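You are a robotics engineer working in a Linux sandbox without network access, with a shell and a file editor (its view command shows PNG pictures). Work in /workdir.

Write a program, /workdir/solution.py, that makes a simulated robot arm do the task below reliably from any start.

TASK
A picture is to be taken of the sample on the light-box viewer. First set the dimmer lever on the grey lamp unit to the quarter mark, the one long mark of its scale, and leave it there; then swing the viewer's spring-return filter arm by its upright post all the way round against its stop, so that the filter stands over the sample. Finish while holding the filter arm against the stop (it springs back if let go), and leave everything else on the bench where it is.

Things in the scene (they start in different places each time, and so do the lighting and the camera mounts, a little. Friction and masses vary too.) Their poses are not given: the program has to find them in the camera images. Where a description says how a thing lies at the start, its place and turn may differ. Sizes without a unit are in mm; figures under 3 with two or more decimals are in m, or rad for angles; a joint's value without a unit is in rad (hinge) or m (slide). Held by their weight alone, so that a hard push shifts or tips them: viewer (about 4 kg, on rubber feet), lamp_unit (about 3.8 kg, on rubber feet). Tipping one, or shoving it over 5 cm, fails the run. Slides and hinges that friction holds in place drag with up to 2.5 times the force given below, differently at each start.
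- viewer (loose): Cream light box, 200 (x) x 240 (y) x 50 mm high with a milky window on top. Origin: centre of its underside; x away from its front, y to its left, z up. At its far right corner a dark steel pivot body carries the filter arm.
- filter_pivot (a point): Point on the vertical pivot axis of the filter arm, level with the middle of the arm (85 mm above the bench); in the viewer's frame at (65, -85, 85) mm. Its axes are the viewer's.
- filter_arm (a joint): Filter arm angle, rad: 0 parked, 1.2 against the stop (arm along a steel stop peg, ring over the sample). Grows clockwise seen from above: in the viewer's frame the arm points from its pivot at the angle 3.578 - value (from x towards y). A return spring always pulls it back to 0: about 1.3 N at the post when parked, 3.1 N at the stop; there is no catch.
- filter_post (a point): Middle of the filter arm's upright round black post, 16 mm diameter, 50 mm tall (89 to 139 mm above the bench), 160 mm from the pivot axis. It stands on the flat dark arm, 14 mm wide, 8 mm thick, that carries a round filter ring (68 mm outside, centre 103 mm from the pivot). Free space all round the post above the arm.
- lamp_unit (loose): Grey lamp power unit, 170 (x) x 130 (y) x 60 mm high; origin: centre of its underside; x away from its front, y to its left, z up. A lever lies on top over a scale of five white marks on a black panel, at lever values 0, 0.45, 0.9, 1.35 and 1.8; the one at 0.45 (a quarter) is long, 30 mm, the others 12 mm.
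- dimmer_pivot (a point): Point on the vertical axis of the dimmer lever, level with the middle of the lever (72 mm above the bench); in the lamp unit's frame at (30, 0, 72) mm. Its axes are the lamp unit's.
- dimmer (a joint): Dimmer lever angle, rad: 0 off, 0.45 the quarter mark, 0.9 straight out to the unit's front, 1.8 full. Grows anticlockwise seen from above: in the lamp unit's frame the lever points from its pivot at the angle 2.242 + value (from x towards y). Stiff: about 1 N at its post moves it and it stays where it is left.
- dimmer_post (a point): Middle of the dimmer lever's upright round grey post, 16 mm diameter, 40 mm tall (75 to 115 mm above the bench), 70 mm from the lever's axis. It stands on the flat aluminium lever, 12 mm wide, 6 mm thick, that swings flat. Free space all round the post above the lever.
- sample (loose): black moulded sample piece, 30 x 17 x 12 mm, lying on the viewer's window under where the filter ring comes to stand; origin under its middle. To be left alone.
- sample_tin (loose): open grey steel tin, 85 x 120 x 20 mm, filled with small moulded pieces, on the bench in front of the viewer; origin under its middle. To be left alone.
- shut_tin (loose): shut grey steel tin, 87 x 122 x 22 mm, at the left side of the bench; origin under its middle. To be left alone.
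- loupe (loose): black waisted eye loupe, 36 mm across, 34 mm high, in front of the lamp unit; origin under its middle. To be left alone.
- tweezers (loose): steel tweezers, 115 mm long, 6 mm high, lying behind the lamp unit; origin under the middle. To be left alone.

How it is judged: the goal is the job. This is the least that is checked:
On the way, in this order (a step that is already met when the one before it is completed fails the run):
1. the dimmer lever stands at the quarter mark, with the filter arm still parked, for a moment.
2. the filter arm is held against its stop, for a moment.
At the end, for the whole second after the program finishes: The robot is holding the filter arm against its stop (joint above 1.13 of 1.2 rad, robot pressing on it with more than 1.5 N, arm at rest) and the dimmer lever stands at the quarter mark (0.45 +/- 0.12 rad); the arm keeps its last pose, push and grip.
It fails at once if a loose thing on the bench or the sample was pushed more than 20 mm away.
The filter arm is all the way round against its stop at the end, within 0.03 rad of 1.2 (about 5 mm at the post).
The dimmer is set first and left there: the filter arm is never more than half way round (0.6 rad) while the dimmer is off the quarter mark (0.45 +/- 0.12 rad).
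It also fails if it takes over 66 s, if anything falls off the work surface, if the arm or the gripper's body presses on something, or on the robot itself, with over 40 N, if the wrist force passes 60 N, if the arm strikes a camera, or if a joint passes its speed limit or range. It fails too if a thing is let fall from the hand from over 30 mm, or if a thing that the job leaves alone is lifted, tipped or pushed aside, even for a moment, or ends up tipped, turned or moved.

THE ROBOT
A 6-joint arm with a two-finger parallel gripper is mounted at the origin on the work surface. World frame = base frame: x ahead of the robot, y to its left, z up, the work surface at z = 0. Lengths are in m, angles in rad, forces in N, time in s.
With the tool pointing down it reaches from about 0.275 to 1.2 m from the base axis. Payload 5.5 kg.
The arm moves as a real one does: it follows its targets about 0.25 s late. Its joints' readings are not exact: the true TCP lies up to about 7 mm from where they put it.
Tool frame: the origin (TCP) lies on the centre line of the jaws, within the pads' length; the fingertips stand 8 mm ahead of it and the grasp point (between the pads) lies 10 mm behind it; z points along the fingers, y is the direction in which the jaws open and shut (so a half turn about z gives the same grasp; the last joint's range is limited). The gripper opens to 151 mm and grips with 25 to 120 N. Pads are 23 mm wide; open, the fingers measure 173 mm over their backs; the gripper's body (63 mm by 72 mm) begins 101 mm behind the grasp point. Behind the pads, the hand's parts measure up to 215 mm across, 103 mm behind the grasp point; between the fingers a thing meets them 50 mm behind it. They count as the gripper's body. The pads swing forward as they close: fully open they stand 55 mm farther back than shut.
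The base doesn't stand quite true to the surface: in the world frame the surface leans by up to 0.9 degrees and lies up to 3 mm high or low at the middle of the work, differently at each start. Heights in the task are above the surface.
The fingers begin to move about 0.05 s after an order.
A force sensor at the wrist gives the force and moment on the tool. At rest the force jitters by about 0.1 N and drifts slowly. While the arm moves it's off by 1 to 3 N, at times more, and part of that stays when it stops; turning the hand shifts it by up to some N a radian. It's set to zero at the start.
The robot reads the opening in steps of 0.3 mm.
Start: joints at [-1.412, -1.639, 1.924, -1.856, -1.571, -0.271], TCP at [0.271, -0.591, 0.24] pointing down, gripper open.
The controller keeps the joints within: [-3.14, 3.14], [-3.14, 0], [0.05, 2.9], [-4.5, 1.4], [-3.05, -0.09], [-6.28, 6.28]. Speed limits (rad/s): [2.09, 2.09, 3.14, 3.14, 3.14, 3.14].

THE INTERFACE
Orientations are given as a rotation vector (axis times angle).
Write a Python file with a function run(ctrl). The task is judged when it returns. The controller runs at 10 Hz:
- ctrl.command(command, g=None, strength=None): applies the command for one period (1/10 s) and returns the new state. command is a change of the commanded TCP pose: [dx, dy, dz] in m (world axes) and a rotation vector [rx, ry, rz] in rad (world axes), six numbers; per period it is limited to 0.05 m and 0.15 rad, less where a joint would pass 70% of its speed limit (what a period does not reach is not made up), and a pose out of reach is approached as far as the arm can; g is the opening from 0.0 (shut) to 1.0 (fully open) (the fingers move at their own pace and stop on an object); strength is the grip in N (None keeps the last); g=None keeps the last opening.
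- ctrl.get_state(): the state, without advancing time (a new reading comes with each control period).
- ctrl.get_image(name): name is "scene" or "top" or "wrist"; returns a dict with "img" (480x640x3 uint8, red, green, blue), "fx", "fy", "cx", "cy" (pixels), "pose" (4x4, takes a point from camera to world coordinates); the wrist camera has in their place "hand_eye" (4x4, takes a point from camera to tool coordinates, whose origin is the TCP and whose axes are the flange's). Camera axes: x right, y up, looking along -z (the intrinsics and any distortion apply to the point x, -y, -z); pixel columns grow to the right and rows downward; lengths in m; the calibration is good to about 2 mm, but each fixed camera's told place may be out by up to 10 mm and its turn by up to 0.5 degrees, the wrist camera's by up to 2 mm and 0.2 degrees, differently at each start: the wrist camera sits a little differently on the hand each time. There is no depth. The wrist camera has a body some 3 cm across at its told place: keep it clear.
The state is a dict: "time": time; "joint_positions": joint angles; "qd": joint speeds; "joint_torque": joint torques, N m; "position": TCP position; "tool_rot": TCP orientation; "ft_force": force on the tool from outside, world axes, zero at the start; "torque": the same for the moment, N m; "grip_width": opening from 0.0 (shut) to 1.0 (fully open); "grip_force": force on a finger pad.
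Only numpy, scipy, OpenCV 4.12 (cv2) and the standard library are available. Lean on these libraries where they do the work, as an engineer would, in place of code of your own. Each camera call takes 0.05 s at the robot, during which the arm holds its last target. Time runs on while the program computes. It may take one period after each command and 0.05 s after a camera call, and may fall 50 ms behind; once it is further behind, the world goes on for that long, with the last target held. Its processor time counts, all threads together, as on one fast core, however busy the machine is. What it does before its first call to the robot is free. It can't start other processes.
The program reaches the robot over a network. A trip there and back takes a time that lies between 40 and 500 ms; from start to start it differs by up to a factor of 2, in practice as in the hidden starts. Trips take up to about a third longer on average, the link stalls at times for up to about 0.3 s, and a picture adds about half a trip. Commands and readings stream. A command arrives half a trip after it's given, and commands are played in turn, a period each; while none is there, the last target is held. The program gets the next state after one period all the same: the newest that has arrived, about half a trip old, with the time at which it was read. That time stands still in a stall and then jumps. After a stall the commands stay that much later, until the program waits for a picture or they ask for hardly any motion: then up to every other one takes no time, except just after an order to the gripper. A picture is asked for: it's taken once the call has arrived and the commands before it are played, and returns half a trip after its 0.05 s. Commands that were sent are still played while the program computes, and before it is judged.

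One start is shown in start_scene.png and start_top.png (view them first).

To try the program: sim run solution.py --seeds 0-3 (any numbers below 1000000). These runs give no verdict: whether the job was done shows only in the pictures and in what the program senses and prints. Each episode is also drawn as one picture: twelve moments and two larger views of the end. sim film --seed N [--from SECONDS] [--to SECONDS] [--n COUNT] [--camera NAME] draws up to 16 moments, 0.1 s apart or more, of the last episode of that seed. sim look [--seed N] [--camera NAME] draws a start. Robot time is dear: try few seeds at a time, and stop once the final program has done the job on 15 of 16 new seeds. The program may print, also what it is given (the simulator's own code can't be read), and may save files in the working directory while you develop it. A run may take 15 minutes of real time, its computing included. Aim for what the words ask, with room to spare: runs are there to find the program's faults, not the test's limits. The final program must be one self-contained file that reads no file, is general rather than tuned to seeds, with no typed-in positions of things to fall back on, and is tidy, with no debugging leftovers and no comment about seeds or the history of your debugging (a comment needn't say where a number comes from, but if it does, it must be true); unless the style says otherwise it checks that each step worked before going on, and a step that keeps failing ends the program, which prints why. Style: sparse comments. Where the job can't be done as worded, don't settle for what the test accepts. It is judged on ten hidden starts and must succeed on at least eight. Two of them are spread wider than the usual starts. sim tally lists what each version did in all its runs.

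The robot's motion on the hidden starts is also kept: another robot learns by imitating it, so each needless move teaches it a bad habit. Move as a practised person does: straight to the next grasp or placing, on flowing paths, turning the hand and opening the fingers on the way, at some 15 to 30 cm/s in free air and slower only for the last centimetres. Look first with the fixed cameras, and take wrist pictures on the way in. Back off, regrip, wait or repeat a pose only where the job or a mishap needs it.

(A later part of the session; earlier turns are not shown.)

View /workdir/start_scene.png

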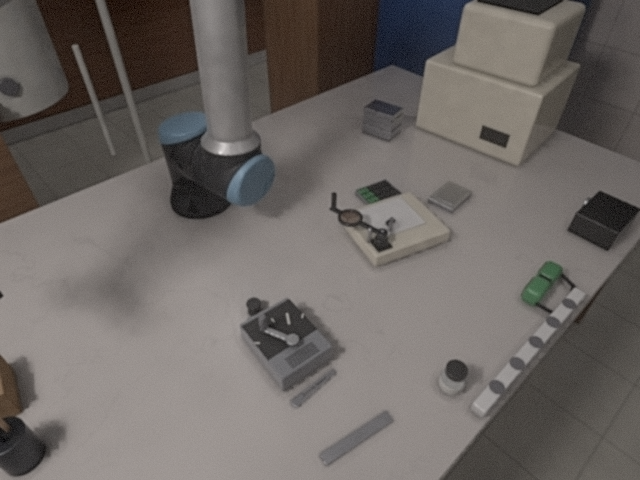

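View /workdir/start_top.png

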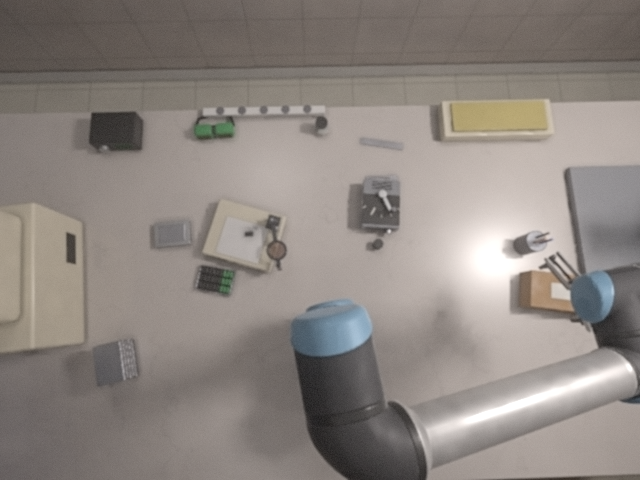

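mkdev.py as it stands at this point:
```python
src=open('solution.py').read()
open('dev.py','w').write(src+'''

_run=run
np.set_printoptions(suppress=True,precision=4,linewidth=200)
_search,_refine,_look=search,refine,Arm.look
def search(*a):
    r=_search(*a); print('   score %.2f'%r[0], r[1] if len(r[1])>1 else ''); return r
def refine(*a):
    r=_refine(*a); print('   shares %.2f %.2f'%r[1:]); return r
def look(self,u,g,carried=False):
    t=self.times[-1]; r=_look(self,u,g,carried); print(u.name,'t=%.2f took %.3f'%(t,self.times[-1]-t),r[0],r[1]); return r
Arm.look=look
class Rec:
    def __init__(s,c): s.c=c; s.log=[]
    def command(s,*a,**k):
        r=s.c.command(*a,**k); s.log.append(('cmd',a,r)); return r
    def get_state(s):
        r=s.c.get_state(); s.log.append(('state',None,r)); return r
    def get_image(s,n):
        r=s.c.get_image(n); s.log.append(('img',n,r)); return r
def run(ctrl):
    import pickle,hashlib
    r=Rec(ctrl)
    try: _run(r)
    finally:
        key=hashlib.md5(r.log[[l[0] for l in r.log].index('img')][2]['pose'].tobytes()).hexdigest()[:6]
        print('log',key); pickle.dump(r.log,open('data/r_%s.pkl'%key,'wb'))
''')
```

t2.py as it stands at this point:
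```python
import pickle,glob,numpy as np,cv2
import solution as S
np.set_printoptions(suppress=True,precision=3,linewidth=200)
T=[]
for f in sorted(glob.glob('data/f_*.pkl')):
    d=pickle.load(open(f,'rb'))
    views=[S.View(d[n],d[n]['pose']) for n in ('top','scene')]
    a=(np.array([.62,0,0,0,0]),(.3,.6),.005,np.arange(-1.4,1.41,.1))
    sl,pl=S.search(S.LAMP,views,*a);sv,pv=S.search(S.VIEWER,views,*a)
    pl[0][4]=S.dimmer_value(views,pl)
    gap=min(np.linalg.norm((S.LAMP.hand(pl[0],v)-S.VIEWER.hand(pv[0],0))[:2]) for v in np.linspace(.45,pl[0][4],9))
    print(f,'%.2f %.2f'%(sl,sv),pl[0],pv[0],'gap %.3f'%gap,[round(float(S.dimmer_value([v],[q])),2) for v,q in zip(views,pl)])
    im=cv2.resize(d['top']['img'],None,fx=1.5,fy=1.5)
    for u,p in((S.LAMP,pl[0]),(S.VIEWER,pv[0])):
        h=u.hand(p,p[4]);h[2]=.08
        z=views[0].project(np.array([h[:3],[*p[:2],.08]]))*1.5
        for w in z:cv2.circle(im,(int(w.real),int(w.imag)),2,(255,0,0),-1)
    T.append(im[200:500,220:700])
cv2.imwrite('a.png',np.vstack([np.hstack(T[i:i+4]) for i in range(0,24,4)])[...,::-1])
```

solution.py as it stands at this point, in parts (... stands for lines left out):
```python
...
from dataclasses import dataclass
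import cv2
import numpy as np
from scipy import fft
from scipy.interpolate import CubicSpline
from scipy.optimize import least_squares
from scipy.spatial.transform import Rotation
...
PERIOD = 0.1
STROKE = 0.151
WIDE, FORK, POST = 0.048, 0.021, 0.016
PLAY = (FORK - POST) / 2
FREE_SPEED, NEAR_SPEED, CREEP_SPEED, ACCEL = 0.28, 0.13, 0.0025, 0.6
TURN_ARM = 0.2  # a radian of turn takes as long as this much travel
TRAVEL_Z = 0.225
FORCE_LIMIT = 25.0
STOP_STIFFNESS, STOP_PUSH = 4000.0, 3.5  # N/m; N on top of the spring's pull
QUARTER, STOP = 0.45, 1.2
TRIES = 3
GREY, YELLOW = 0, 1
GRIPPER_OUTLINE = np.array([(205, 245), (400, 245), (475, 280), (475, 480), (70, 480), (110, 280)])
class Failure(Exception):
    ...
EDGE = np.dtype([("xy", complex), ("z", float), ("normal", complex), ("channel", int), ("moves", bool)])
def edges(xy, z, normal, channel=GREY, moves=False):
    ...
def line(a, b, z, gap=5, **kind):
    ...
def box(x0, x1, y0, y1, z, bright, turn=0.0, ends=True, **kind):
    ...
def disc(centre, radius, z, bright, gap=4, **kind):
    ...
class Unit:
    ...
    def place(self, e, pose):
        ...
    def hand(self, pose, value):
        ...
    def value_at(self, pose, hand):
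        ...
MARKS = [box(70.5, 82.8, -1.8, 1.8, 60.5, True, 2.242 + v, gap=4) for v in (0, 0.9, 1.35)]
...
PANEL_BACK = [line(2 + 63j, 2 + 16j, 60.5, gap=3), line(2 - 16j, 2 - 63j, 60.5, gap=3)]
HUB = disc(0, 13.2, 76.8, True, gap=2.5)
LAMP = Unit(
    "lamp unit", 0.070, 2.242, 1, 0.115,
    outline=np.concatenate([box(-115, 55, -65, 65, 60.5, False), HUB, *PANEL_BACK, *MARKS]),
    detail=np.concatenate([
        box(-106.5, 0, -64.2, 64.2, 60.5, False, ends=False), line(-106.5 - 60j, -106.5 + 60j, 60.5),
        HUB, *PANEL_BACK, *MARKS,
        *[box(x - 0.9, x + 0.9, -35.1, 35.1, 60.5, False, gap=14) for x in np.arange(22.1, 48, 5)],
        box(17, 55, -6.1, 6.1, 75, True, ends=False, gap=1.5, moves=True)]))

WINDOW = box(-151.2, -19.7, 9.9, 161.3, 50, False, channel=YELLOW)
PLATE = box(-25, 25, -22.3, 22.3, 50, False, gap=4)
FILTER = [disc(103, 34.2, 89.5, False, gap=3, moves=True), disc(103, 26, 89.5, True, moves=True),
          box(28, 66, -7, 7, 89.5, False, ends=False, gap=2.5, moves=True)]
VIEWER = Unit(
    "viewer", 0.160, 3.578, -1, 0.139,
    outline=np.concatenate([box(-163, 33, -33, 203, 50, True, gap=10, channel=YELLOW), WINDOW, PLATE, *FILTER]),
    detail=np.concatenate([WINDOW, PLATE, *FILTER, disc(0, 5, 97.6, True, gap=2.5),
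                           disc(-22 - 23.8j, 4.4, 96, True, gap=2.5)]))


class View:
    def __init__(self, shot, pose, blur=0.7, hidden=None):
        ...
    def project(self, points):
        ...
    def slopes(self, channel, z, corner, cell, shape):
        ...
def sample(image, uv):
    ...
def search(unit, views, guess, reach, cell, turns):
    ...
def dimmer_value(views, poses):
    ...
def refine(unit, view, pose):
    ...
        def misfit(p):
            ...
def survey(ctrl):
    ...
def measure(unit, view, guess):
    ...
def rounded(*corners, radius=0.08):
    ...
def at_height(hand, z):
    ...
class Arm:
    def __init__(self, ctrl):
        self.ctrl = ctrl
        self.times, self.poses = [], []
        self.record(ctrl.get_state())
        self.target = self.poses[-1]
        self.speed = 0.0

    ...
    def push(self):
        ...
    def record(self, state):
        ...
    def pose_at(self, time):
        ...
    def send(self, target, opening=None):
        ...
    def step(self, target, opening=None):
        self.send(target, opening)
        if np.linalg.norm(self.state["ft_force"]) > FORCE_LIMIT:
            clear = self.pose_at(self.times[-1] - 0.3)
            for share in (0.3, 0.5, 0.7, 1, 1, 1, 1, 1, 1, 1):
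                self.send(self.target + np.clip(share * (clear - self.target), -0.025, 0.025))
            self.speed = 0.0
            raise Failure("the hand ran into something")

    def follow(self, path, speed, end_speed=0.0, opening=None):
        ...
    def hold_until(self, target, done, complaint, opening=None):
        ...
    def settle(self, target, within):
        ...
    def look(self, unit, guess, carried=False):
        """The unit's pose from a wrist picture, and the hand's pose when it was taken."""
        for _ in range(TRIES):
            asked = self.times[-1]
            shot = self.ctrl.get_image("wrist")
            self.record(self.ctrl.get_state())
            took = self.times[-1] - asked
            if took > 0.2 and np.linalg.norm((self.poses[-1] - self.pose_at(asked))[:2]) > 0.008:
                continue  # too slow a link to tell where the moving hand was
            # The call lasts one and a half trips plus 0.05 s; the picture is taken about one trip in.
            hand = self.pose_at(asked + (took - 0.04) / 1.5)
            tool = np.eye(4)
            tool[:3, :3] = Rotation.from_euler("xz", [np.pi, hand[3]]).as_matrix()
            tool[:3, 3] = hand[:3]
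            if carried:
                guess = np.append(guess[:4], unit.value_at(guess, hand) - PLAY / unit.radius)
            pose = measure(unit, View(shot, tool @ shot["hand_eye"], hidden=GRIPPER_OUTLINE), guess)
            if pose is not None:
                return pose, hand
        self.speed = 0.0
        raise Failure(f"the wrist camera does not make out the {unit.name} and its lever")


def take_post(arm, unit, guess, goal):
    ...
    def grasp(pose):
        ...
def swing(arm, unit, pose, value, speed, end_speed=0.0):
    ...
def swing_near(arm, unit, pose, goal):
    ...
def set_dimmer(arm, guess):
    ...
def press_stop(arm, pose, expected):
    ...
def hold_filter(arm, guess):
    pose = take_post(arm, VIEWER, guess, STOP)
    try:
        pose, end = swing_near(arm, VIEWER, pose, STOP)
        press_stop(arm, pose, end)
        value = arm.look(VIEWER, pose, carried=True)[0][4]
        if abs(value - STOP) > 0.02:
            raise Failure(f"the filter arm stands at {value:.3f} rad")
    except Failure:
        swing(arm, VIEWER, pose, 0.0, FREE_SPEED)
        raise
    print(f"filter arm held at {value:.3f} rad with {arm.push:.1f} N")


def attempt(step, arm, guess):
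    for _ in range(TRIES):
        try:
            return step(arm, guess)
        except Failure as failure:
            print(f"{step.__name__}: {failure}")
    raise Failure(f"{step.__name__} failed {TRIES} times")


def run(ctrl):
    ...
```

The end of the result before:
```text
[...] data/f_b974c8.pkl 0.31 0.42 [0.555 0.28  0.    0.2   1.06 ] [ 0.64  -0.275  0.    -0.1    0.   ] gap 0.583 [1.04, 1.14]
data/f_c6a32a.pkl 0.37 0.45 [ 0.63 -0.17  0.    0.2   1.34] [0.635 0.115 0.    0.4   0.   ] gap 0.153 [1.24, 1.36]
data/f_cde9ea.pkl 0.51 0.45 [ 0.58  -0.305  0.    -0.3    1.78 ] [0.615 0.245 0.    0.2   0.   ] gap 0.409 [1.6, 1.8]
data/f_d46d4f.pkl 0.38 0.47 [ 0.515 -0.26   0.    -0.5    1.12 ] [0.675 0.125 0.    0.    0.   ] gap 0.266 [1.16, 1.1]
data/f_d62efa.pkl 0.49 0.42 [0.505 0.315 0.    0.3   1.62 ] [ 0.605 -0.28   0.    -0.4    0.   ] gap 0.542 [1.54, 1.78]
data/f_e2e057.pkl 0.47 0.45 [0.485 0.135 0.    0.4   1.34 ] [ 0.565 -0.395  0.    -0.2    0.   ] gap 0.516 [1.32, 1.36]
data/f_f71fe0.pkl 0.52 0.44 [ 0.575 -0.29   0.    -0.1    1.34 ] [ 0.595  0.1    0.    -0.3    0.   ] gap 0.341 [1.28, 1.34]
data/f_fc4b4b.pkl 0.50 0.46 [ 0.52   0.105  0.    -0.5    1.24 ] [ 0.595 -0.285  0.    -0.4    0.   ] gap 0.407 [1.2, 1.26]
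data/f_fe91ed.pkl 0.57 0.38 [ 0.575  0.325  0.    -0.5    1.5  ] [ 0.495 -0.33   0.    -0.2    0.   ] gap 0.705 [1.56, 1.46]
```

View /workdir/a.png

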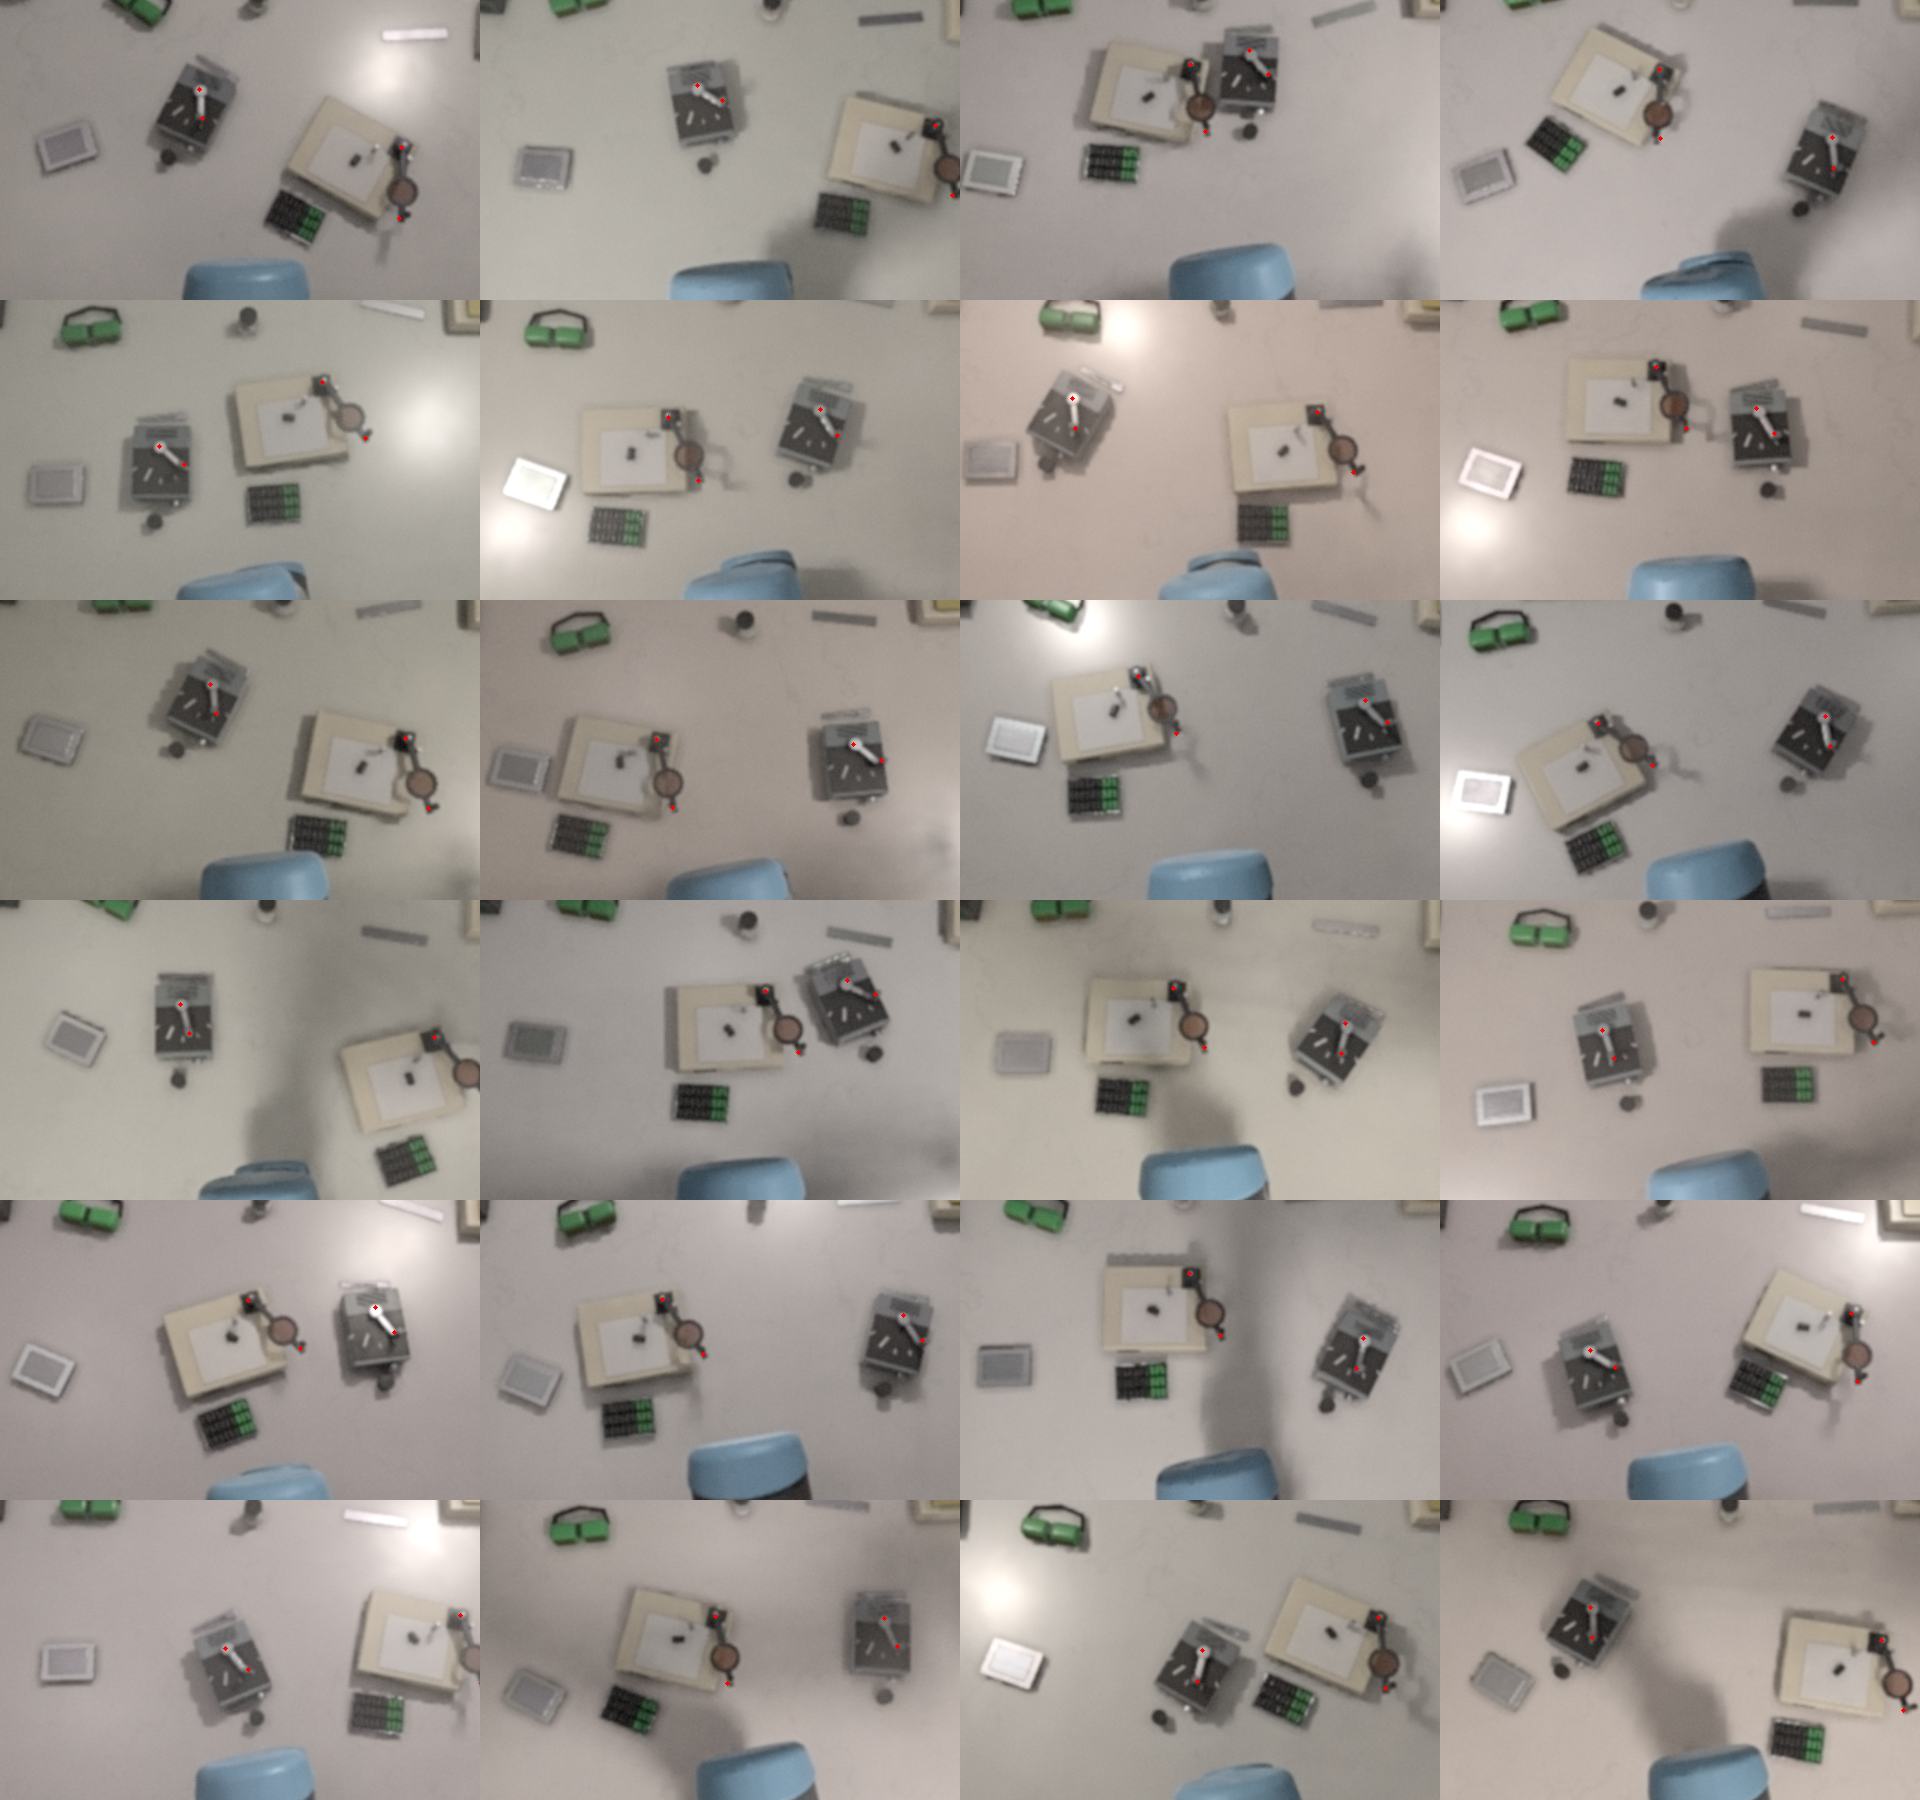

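```bash
cd /workdir; python3 mkdev.py; sim run dev.py --seeds 12,17,20,21 | cut -c1-170
```

```text
seed 12: ran (14.04 s, 0.07 s of it while the program computed)
  peaks (forces smoothed over 0.04 s; joint_speed as a share of its limit): {'wrist_N': 8.78, 'joint_speed': 0.42}
  printed:
       score 0.45 [array([0.725, 0.01 , 0.   , 0.   , 0.   ]), array([0.73, 0.  , 0.  , 0.  , 0.  ])]
       score 0.44 [array([ 0.69 ,  0.145,  0.   , -0.2  ,  0.   ]), array([ 0.7 ,  0.13,  0.  , -0.2 ,  0.  ])]
       score 0.57 
       shares 0.92 1.00
    lamp unit t=3.62 took 0.400 [ 0.7218  0.0014  0.0091 -0.0685  1.6371] [ 0.6657 -0.0348  0.1755  0.6117]
       score 0.56 
       shares 0.89 1.00
    lamp unit t=4.53 took 0.142 [ 0.7212  0.0004  0.0099 -0.0676  1.6378] [ 0.6664 -0.0396  0.1275  0.6389]
       score 0.43 
       shares 0.91 1.00
    lamp unit t=6.06 took 0.158 [ 0.7226  0.0009  0.0113 -0.0728  0.7997] [ 0.6538  0.0143  0.1128 -0.2042]
       score 0.46 
       shares 0.86 1.00
    lamp unit t=6.92 took 0.225 [ 0.7232  0.0008  0.0111 -0.0719  0.4593] [ 0.6621  0.0363  0.1128 -0.5316]
    dimmer set to 0.459 rad
       score 0.42 
       shares 0.74 0.76
    viewer t=8.65 took 0.142 [ 0.6899  0.1397  0.0048 -0.1993 -0.0032] [0.5496 0.1009 0.2109 0.1624]
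       score 0.34 
       shares 0.95 0.65
    viewer t=9.29 took 0.125 [ 0.6918  0.1373  0.0071 -0.2072  0.0001] [0.5345 0.1038 0.1496 0.2291]
       score 0.38 
       shares 0.66 0.80
    viewer t=11.03 took 0.142 [ 0.6927  0.1377  0.0084 -0.2044  0.9598] [ 0.5747  0.2433  0.134  -0.738 ]
       score 0.40 
       shares 0.74 0.74
    viewer t=12.57 took 0.150 [ 0.6932  0.1379  0.0082 -0.2013  1.2012] [ 0.6028  0.2697  0.134  -0.9755]
    filter arm held at 1.201 rad with 7.1 N
    log 15f08b
seed 17: ran (15.29 s, 0.07 s of it while the program computed)
  peaks (forces smoothed over 0.04 s; joint_speed as a share of its limit): {'wrist_N': 8.3, 'joint_speed': 0.43}
  printed:
       score 0.31 [array([0.555, 0.28 , 0.   , 0.2  , 0.   ]), array([0.575, 0.28 , 0.   , 0.2  , 0.   ])]
       score 0.42 [array([ 0.64 , -0.275,  0.   , -0.1  ,  0.   ]), array([ 0.665, -0.28 ,  0.   , -0.1  ,  0.   ])]
       score 0.48 
       shares 0.91 1.00
    lamp unit t=4.10 took 0.150 [0.5748 0.2743 0.0099 0.1711 1.0131] [0.4868 0.2407 0.1987 0.3298]
       score 0.48 
       shares 0.95 1.00
    lamp unit t=4.84 took 0.142 [0.5748 0.274  0.0104 0.1705 1.0117] [0.5057 0.2561 0.1266 0.2818]
       score 0.49 
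       shares 0.92 0.90
    lamp unit t=5.88 took 0.358 [0.5753 0.274  0.0104 0.1677 0.6097] [ 0.506   0.2832  0.1135 -0.1335]
       score 0.45 
       shares 0.85 1.00
    lamp unit t=6.83 took 0.142 [0.5754 0.2739 0.0103 0.1702 0.4595] [ 0.5081  0.2933  0.1134 -0.2794]
    dimmer set to 0.460 rad
       score 0.35 
       shares 1.00 0.75
    viewer t=9.97 took 0.192 [ 0.6586 -0.2801  0.0049 -0.1029 -0.0042] [ 0.4909 -0.2981  0.2153  0.3179]
       score 0.32 
       shares 1.00 0.79
    viewer t=10.75 took 0.150 [ 0.6586 -0.2826  0.0018 -0.103  -0.0049] [ 0.5055 -0.3313  0.1465  0.328 ]
       score 0.38 
       shares 0.90 0.78
    viewer t=12.50 took 0.133 [ 0.6597 -0.2826  0.004  -0.1011  0.9616] [ 0.5321 -0.1893  0.1292 -0.6356]
       score 0.43 
       shares 0.97 0.74
    viewer t=13.83 took 0.133 [ 0.6602 -0.2826  0.0037 -0.0969  1.198 ] [ 0.5566 -0.1609  0.1291 -0.8714]
    filter arm held at 1.198 rad with 7.1 N
    log b974c8
seed 20: ran (13.34 s, 0.07 s of it while the program computed)
  peaks (forces smoothed over 0.04 s; joint_speed as a share of its limit): {'wrist_N': 8.93, 'joint_speed': 0.43}
  printed:
       score 0.52 [array([ 0.575, -0.29 ,  0.   , -0.1  ,  0.   ]), array([ 0.57, -0.28,  0.  , -0.1 ,  0.  ])]
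       score 0.44 [array([ 0.595,  0.1  ,  0.   , -0.3  ,  0.   ]), array([ 0.605,  0.1  ,  0.   , -0.3  ,  0.   ])]
       score 0.51 
       shares 0.89 1.00
    lamp unit t=2.54 took 0.417 [ 0.5681 -0.2805  0.0106 -0.1109  1.3259] [ 0.5069 -0.3145  0.1752  0.3039]
       score 0.55 
       shares 0.91 0.98
    lamp unit t=3.47 took 0.142 [ 0.5679 -0.2812  0.0106 -0.1146  1.3241] [ 0.5021 -0.3023  0.1291  0.3015]
       score 0.47 
       shares 0.94 1.00
    lamp unit t=4.72 took 0.142 [ 0.5689 -0.2808  0.0114 -0.1155  0.8058] [ 0.5008 -0.2648  0.1135 -0.2407]
       score 0.43 
       shares 0.87 1.00
    lamp unit t=5.57 took 0.133 [ 0.5695 -0.2808  0.0113 -0.1141  0.4632] [ 0.5102 -0.2426  0.1135 -0.5789]
    dimmer set to 0.463 rad
       score 0.35 
       shares 0.83 0.74
    viewer t=7.71 took 0.142 [ 0.5991  0.1076  0.005  -0.2795 -0.0011] [0.4433 0.0563 0.2129 0.0972]
       score 0.35 
       shares 0.95 0.73
    viewer t=8.45 took 0.150 [ 0.5997  0.1061  0.0058 -0.2818  0.0026] [0.4407 0.0834 0.1454 0.1433]
       score 0.38 
       shares 0.73 0.67
    viewer t=10.20 took 0.167 [ 0.6009  0.1077  0.0062 -0.2854  0.9522] [ 0.4917  0.2212  0.1329 -0.8203]
       score 0.41 
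       shares 0.81 0.67
    viewer t=11.87 took 0.142 [ 0.6016  0.108   0.0059 -0.2744  1.201 ] [ 0.5214  0.2463  0.1326 -1.0533]
    filter arm held at 1.201 rad with 7.4 N
    log f71fe0
seed 21: ran (17.3 s, 0.07 s of it while the program computed)
  peaks (forces smoothed over 0.04 s; joint_speed as a share of its limit): {'wrist_N': 7.61, 'joint_speed': 0.44}
  printed:
       score 0.44 [array([ 0.615,  0.395,  0.   , -0.5  ,  0.   ]), array([ 0.595,  0.39 ,  0.   , -0.5  ,  0.   ])]
       score 0.41 [array([ 0.6  , -0.165,  0.   ,  0.1  ,  0.   ]), array([ 0.585, -0.175,  0.   ,  0.1  ,  0.   ])]
       score 0.58 
       shares 0.97 1.00
    lamp unit t=4.59 took 0.142 [ 0.6053  0.3866  0.0041 -0.4609  1.5058] [0.5431 0.3689 0.1978 0.1543]
       score 0.56 
       shares 0.95 1.00
    lamp unit t=5.33 took 0.133 [ 0.6055  0.3861  0.0042 -0.4612  1.5016] [0.5369 0.3784 0.1212 0.1323]
       score 0.44 
       shares 0.90 1.00
    lamp unit t=6.77 took 0.150 [ 0.606   0.3861  0.0043 -0.4676  0.7972] [ 0.5484  0.4251  0.107  -0.6039]
       score 0.46 
       shares 0.86 1.00
    lamp unit t=7.62 took 0.192 [ 0.6061  0.3859  0.005  -0.4596  0.457 ] [ 0.564   0.4419  0.1069 -0.9302]
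    dimmer set to 0.457 rad
       score 0.41 
       shares 0.83 0.77
    viewer t=11.31 took 0.150 [ 0.5912 -0.176   0.0058  0.1041 -0.0007] [ 0.4668 -0.2227  0.2124  0.5141]
       score 0.30 
       shares 1.00 0.79
    viewer t=12.05 took 0.142 [ 0.5918 -0.1749  0.008   0.1008  0.0001] [ 0.4542 -0.2562  0.1467  0.5307]
       score 0.33 
       shares 0.99 0.56
    viewer t=13.79 took 0.142 [ 0.5927 -0.1745  0.0065  0.1052  0.9559] [ 0.4484 -0.109   0.1348 -0.4304]
       score 0.37 
       shares 0.99 0.73
    viewer t=15.83 took 0.142 [ 0.593  -0.1745  0.007   0.1062  1.2098] [ 0.4686 -0.074   0.1351 -0.6837]
    filter arm held at 1.210 rad with 6.7 N
    log 4067c7
seed 12 drawn, picture: /workdir/pics/film_38_12.png
seed 17 drawn, picture: /workdir/pics/film_38_17.png
seed 20 drawn, picture: /workdir/pics/film_38_20.png
seed 21 drawn, picture: /workdir/pics/film_38_21.png
4 run
```

```bash
cd /workdir; cat > t3.py <<'E'
import pickle,sys,numpy as np,cv2
import solution as S
np.set_printoptions(suppress=True,precision=4,linewidth=200)
class Replay:
    def __init__(s,log): s.log=log; s.i=0
out=[]
def views(key):
    log=pickle.load(open('data/r_%s.pkl'%key,'rb'))
    from scipy.spatial.transform import Rotation as R
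    for i,(k,a,r) in enumerate(log):
        if k=='img' and a=='wrist':
            s=log[i+1][2];T=np.eye(4);T[:3,:3]=R.from_rotvec(s['tool_rot']).as_matrix();T[:3,3]=s['position']
            yield r,T
if __name__=='__main__':
  for key,pose in (('15f08b',[0.6932,0.1379,0.0082,-0.2013,1.2012]),('4067c7',[0.593,-0.1745,0.007,0.1062,1.2098]),('f71fe0',[0.6016,0.108,0.0059,-0.2744,1.201]),('b974c8',[0.6602,-0.2826,0.0037,-0.0969,1.198])):
    r,T=list(views(key))[-1];v=S.View(r,T@r['hand_eye'],hidden=S.GRIPPER_OUTLINE)
    p,*sh=S.refine(S.VIEWER,v,np.array(pose));print(p,sh)
    im=cv2.resize(r['img'][:300],None,fx=1.5,fy=1.5,interpolation=cv2.INTER_CUBIC);uv=v.project(S.VIEWER.place(S.VIEWER.detail,p)[0])
    for w in uv:cv2.circle(im,(int(round(w.real*1.5+.25)),int(round(w.imag*1.5+.25))),1,(0,255,0),-1)
    y=cv2.resize(np.clip(v.channels[1][:300]*300+50,0,255).astype('u1'),None,fx=1.5,fy=1.5)
    out.append(np.hstack([im,np.dstack([y]*3)]))
  cv2.imwrite('a.png',np.vstack(out)[...,::-1])
E
python3 t3.py
```

View /workdir/a.png

View /workdir/pics/film_38_12.png

```text
[ 0.6932  0.1378  0.0082 -0.2011  1.2017] [np.float64(0.7972972972972973), np.float64(0.7230769230769231)]
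[ 0.593  -0.1746  0.0071  0.1066  1.2111] [np.float64(0.9473684210526315), np.float64(0.7307692307692307)]
[ 0.6015  0.1079  0.0058 -0.2742  1.2015] [np.float64(0.8), np.float64(0.6846153846153846)]
[ 0.6601 -0.2827  0.0037 -0.0972  1.1987] [np.float64(0.9863013698630136), np.float64(0.7538461538461538)]
```

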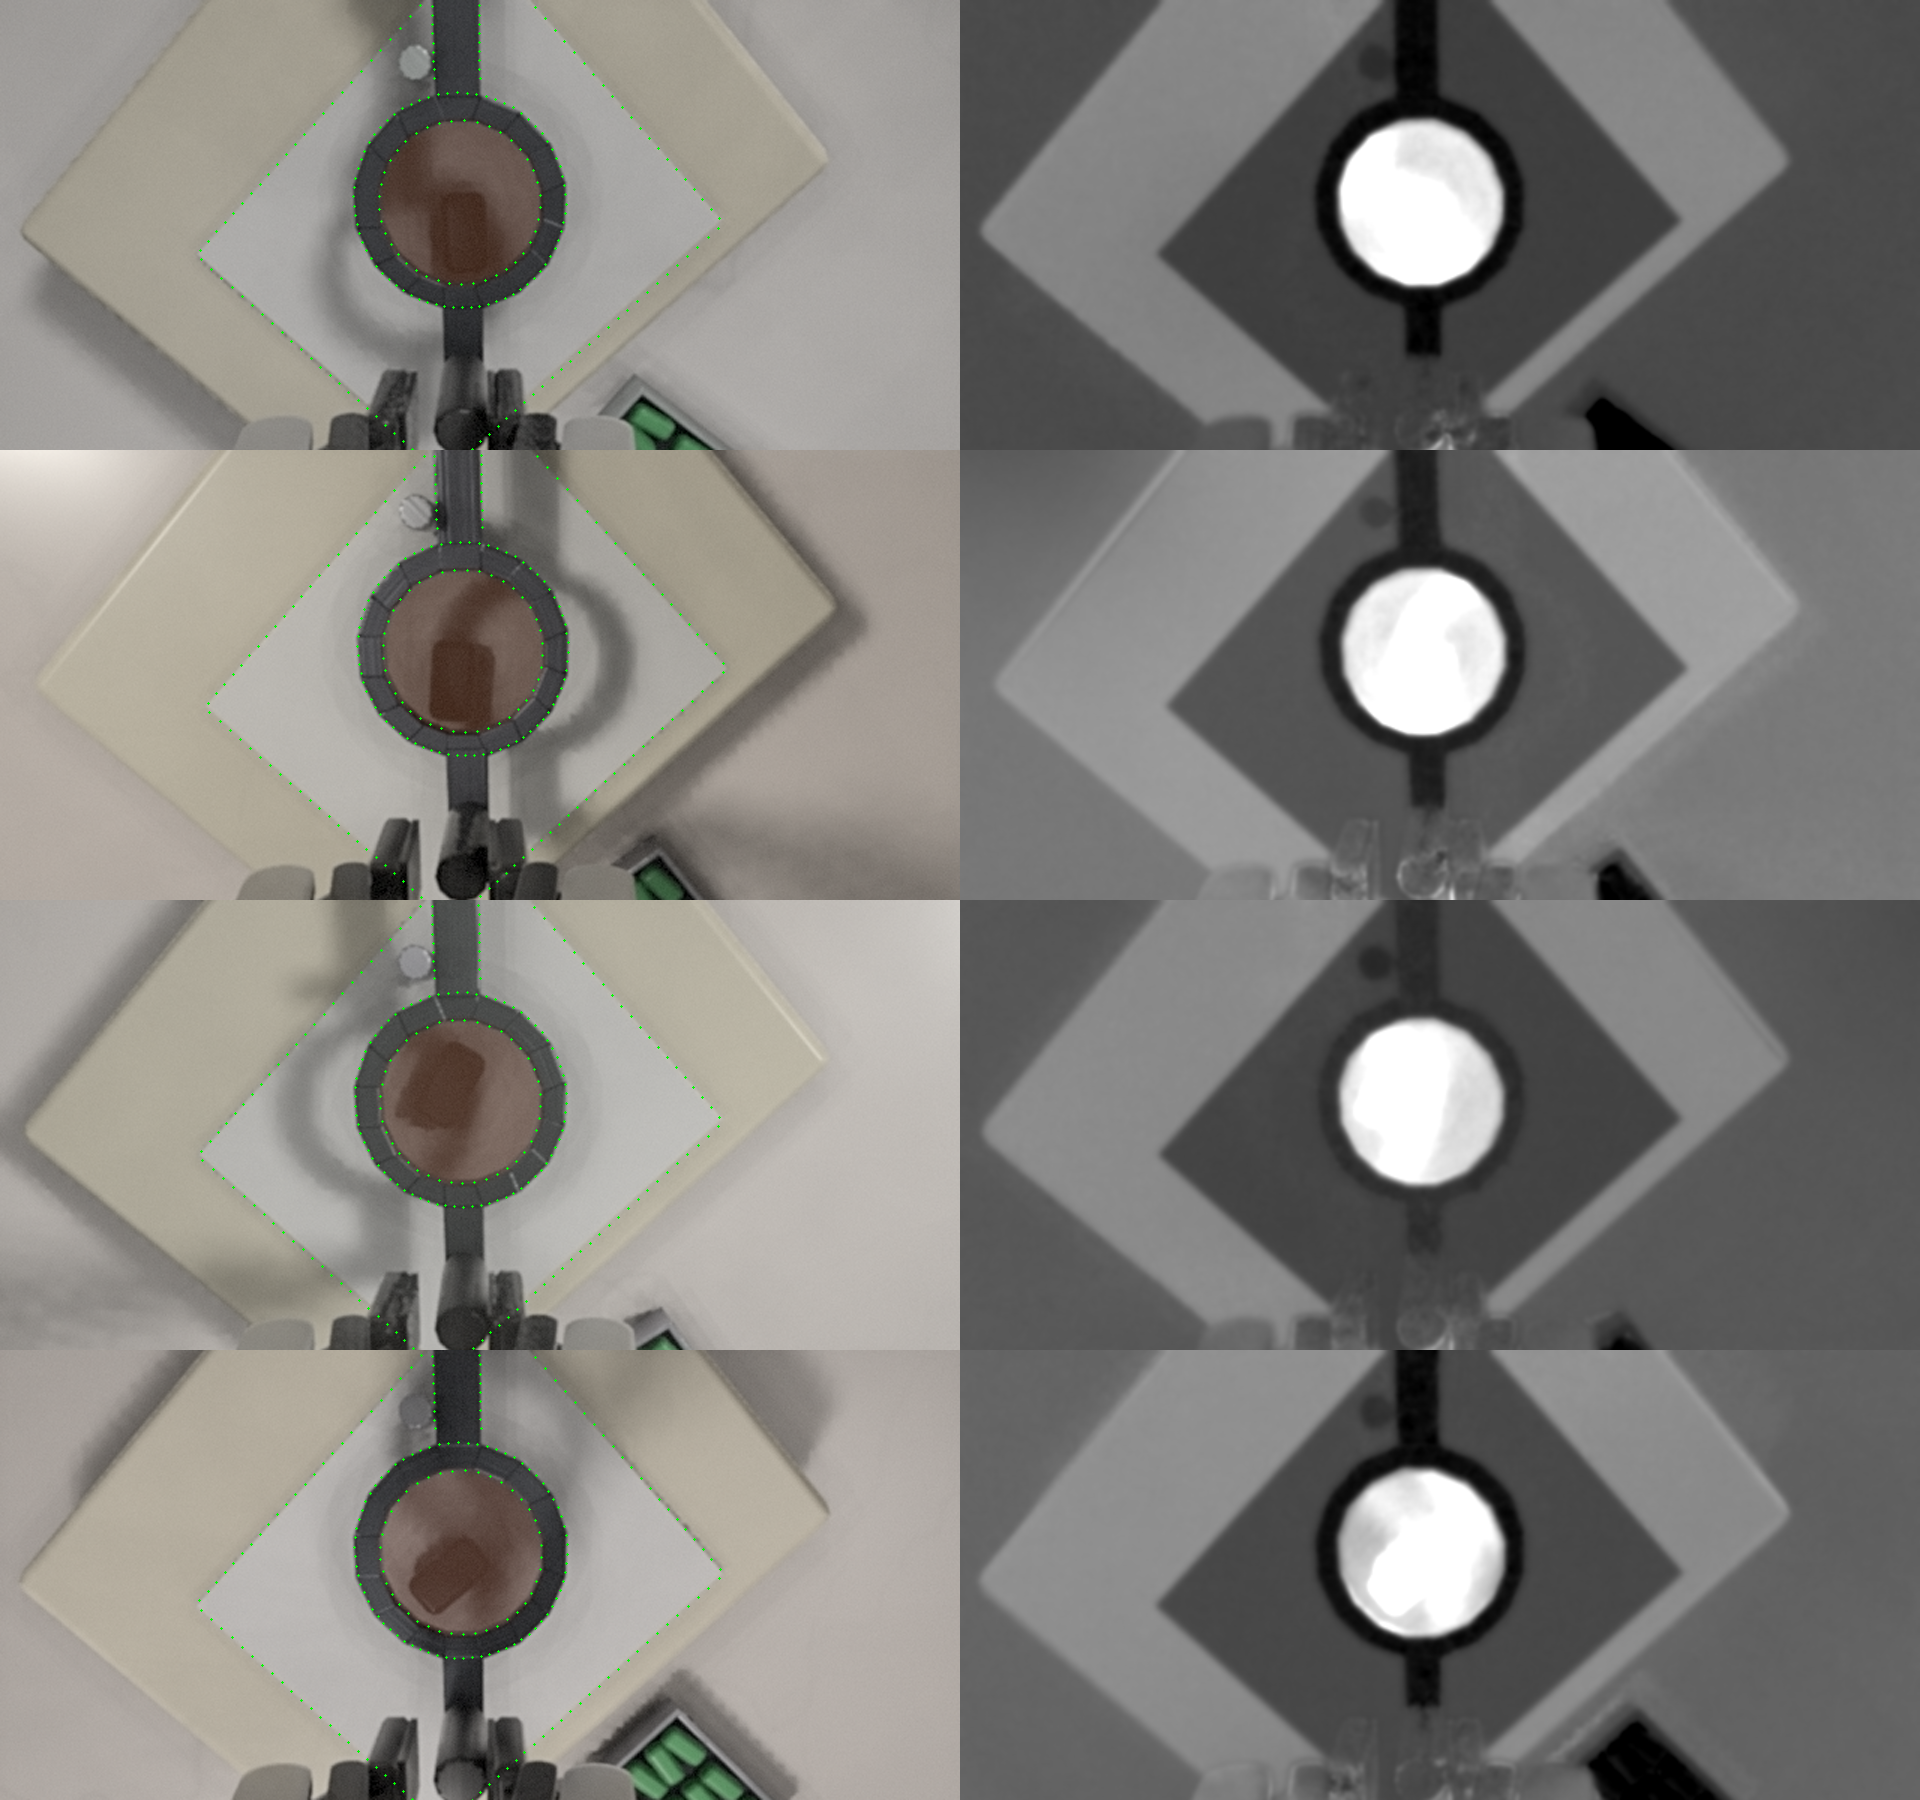

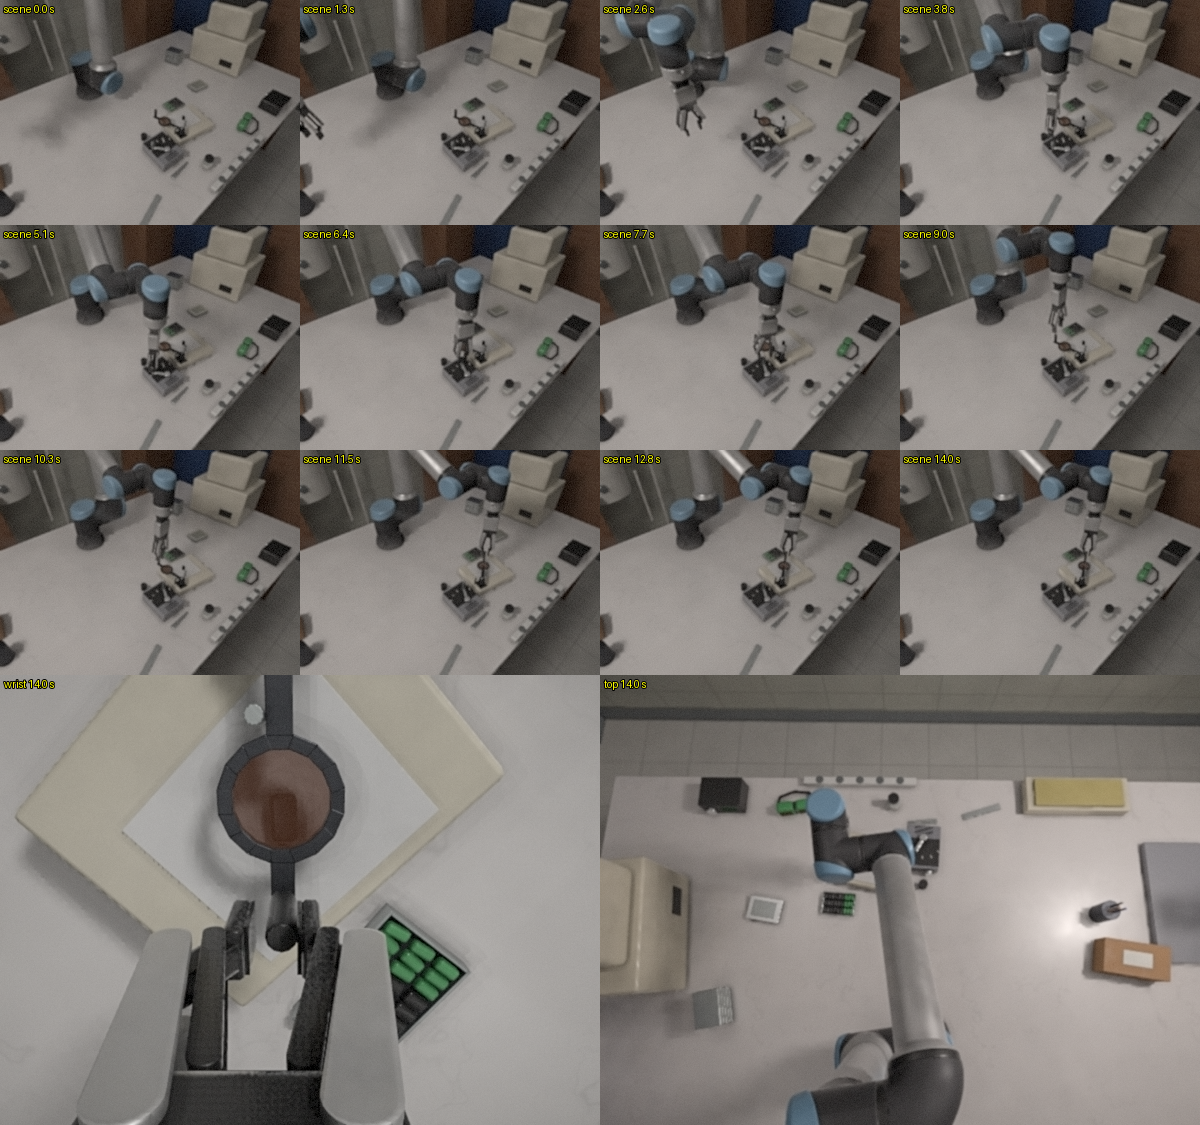

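```bash
cd /workdir; python3 - <<'E'
s=open('solution.py').read()
def rep(a,b):
    global s
    assert s.count(a)==1,a
    s=s.replace(a,b)
rep('''FILTER = [disc(103, 34.2, 89.5, False, gap=3, moves=True), disc(103, 26, 89.5, True, moves=True),
''','''FILTER = [disc(103, 34.2, 89.5, False, gap=3, moves=True),
          disc(103, 26.6, 89.5, True, channel=YELLOW, moves=True),
''')
rep("if abs(value - STOP) > 0.02:","if value < STOP - 0.02:")
rep('''            self.speed = 0.0
            raise Failure("the hand ran''','''            raise Failure("the hand ran''')
rep('''        self.speed = 0.0
        raise Failure(f"the wrist''','''        raise Failure(f"the wrist''')
rep('''            print(f"{step.__name__}: {failure}")
''','''            print(f"{step.__name__}: {failure}")
            arm.speed = 0.0
''')
open('solution.py','w').write(s)
E
cat > t4.py <<'E'
import glob,pickle,numpy as np
import solution as S
from t3 import views
np.set_printoptions(suppress=True,precision=3,linewidth=200)
P={'15f08b':[0.6932,0.1379,0.0082,-0.2013],'4067c7':[0.593,-0.1745,0.007,0.1062],'f71fe0':[0.6016,0.108,0.0059,-0.2744],'b974c8':[0.6602,-0.2826,0.0037,-0.0969],
'595cb2':[.5651,-.2127,.006,-.5651],'fb0874':[.5772,-.376,0,-.7151],'29b8bd':[.6902,-.1864,.005,-.3493],'ee7c90':[.5982,.2634,.006,-.0488]}
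V={k:[S.View(r,T@r['hand_eye'],hidden=S.GRIPPER_OUTLINE) for r,T in views(k)] for k in P}
d=S.VIEWER.detail;m=(d['channel']==1)&d['moves'];dirs=-d['normal'][m]
for rad in (26,26.4,26.8,27.2):
    d['xy'][m]=.103+rad/1000*dirs
    out=[]
    for k,p in P.items():
        row=[]
        for i,q in ((-4,0),(-3,0),(-1,1.2)):
            _,(g,)=S.search(S.VIEWER,[V[k][i]],np.array(p+[q]),(.045,.045),.0025,np.arange(-.12,.121,.04))
            r=S.refine(S.VIEWER,V[k][i],g);row+=[r[0][4],r[1],r[2]]
        out.append(row)
    out=np.array(out);print(rad,out.mean(0),out.min(0),out.std(0)[::3])
E
python3 t4.py; python3 t2.py | awk '{print $2,$3}' | sort | sed -n '1,3p'; python3 t2.py | awk '{print $3}' | sort | head -3
```

```text
26 [-0.003  0.899  0.763 -0.002  0.971  0.768  1.203  0.902  0.751] [-0.006  0.787  0.715 -0.008  0.86   0.667  1.2    0.743  0.695] [0.002 0.003 0.003]
26.4 [-0.003  0.898  0.828 -0.002  0.974  0.84   1.202  0.899  0.827] [-0.005  0.787  0.768 -0.007  0.93   0.742  1.2    0.757  0.777] [0.002 0.003 0.003]
26.8 [-0.004  0.889  0.853 -0.004  0.985  0.836  1.202  0.953  0.799] [-0.006  0.767  0.792 -0.008  0.952  0.742  1.2    0.905  0.649] [0.002 0.003 0.004]
27.2 [-0.005  0.905  0.839 -0.006  0.98   0.761  1.203  0.955  0.718] [-0.009  0.778  0.75  -0.011  0.929  0.689  1.2    0.855  0.55 ] [0.002 0.003 0.004]
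0.31 0.47
0.37 0.48
0.38 0.50
0.40
0.42
0.43
```

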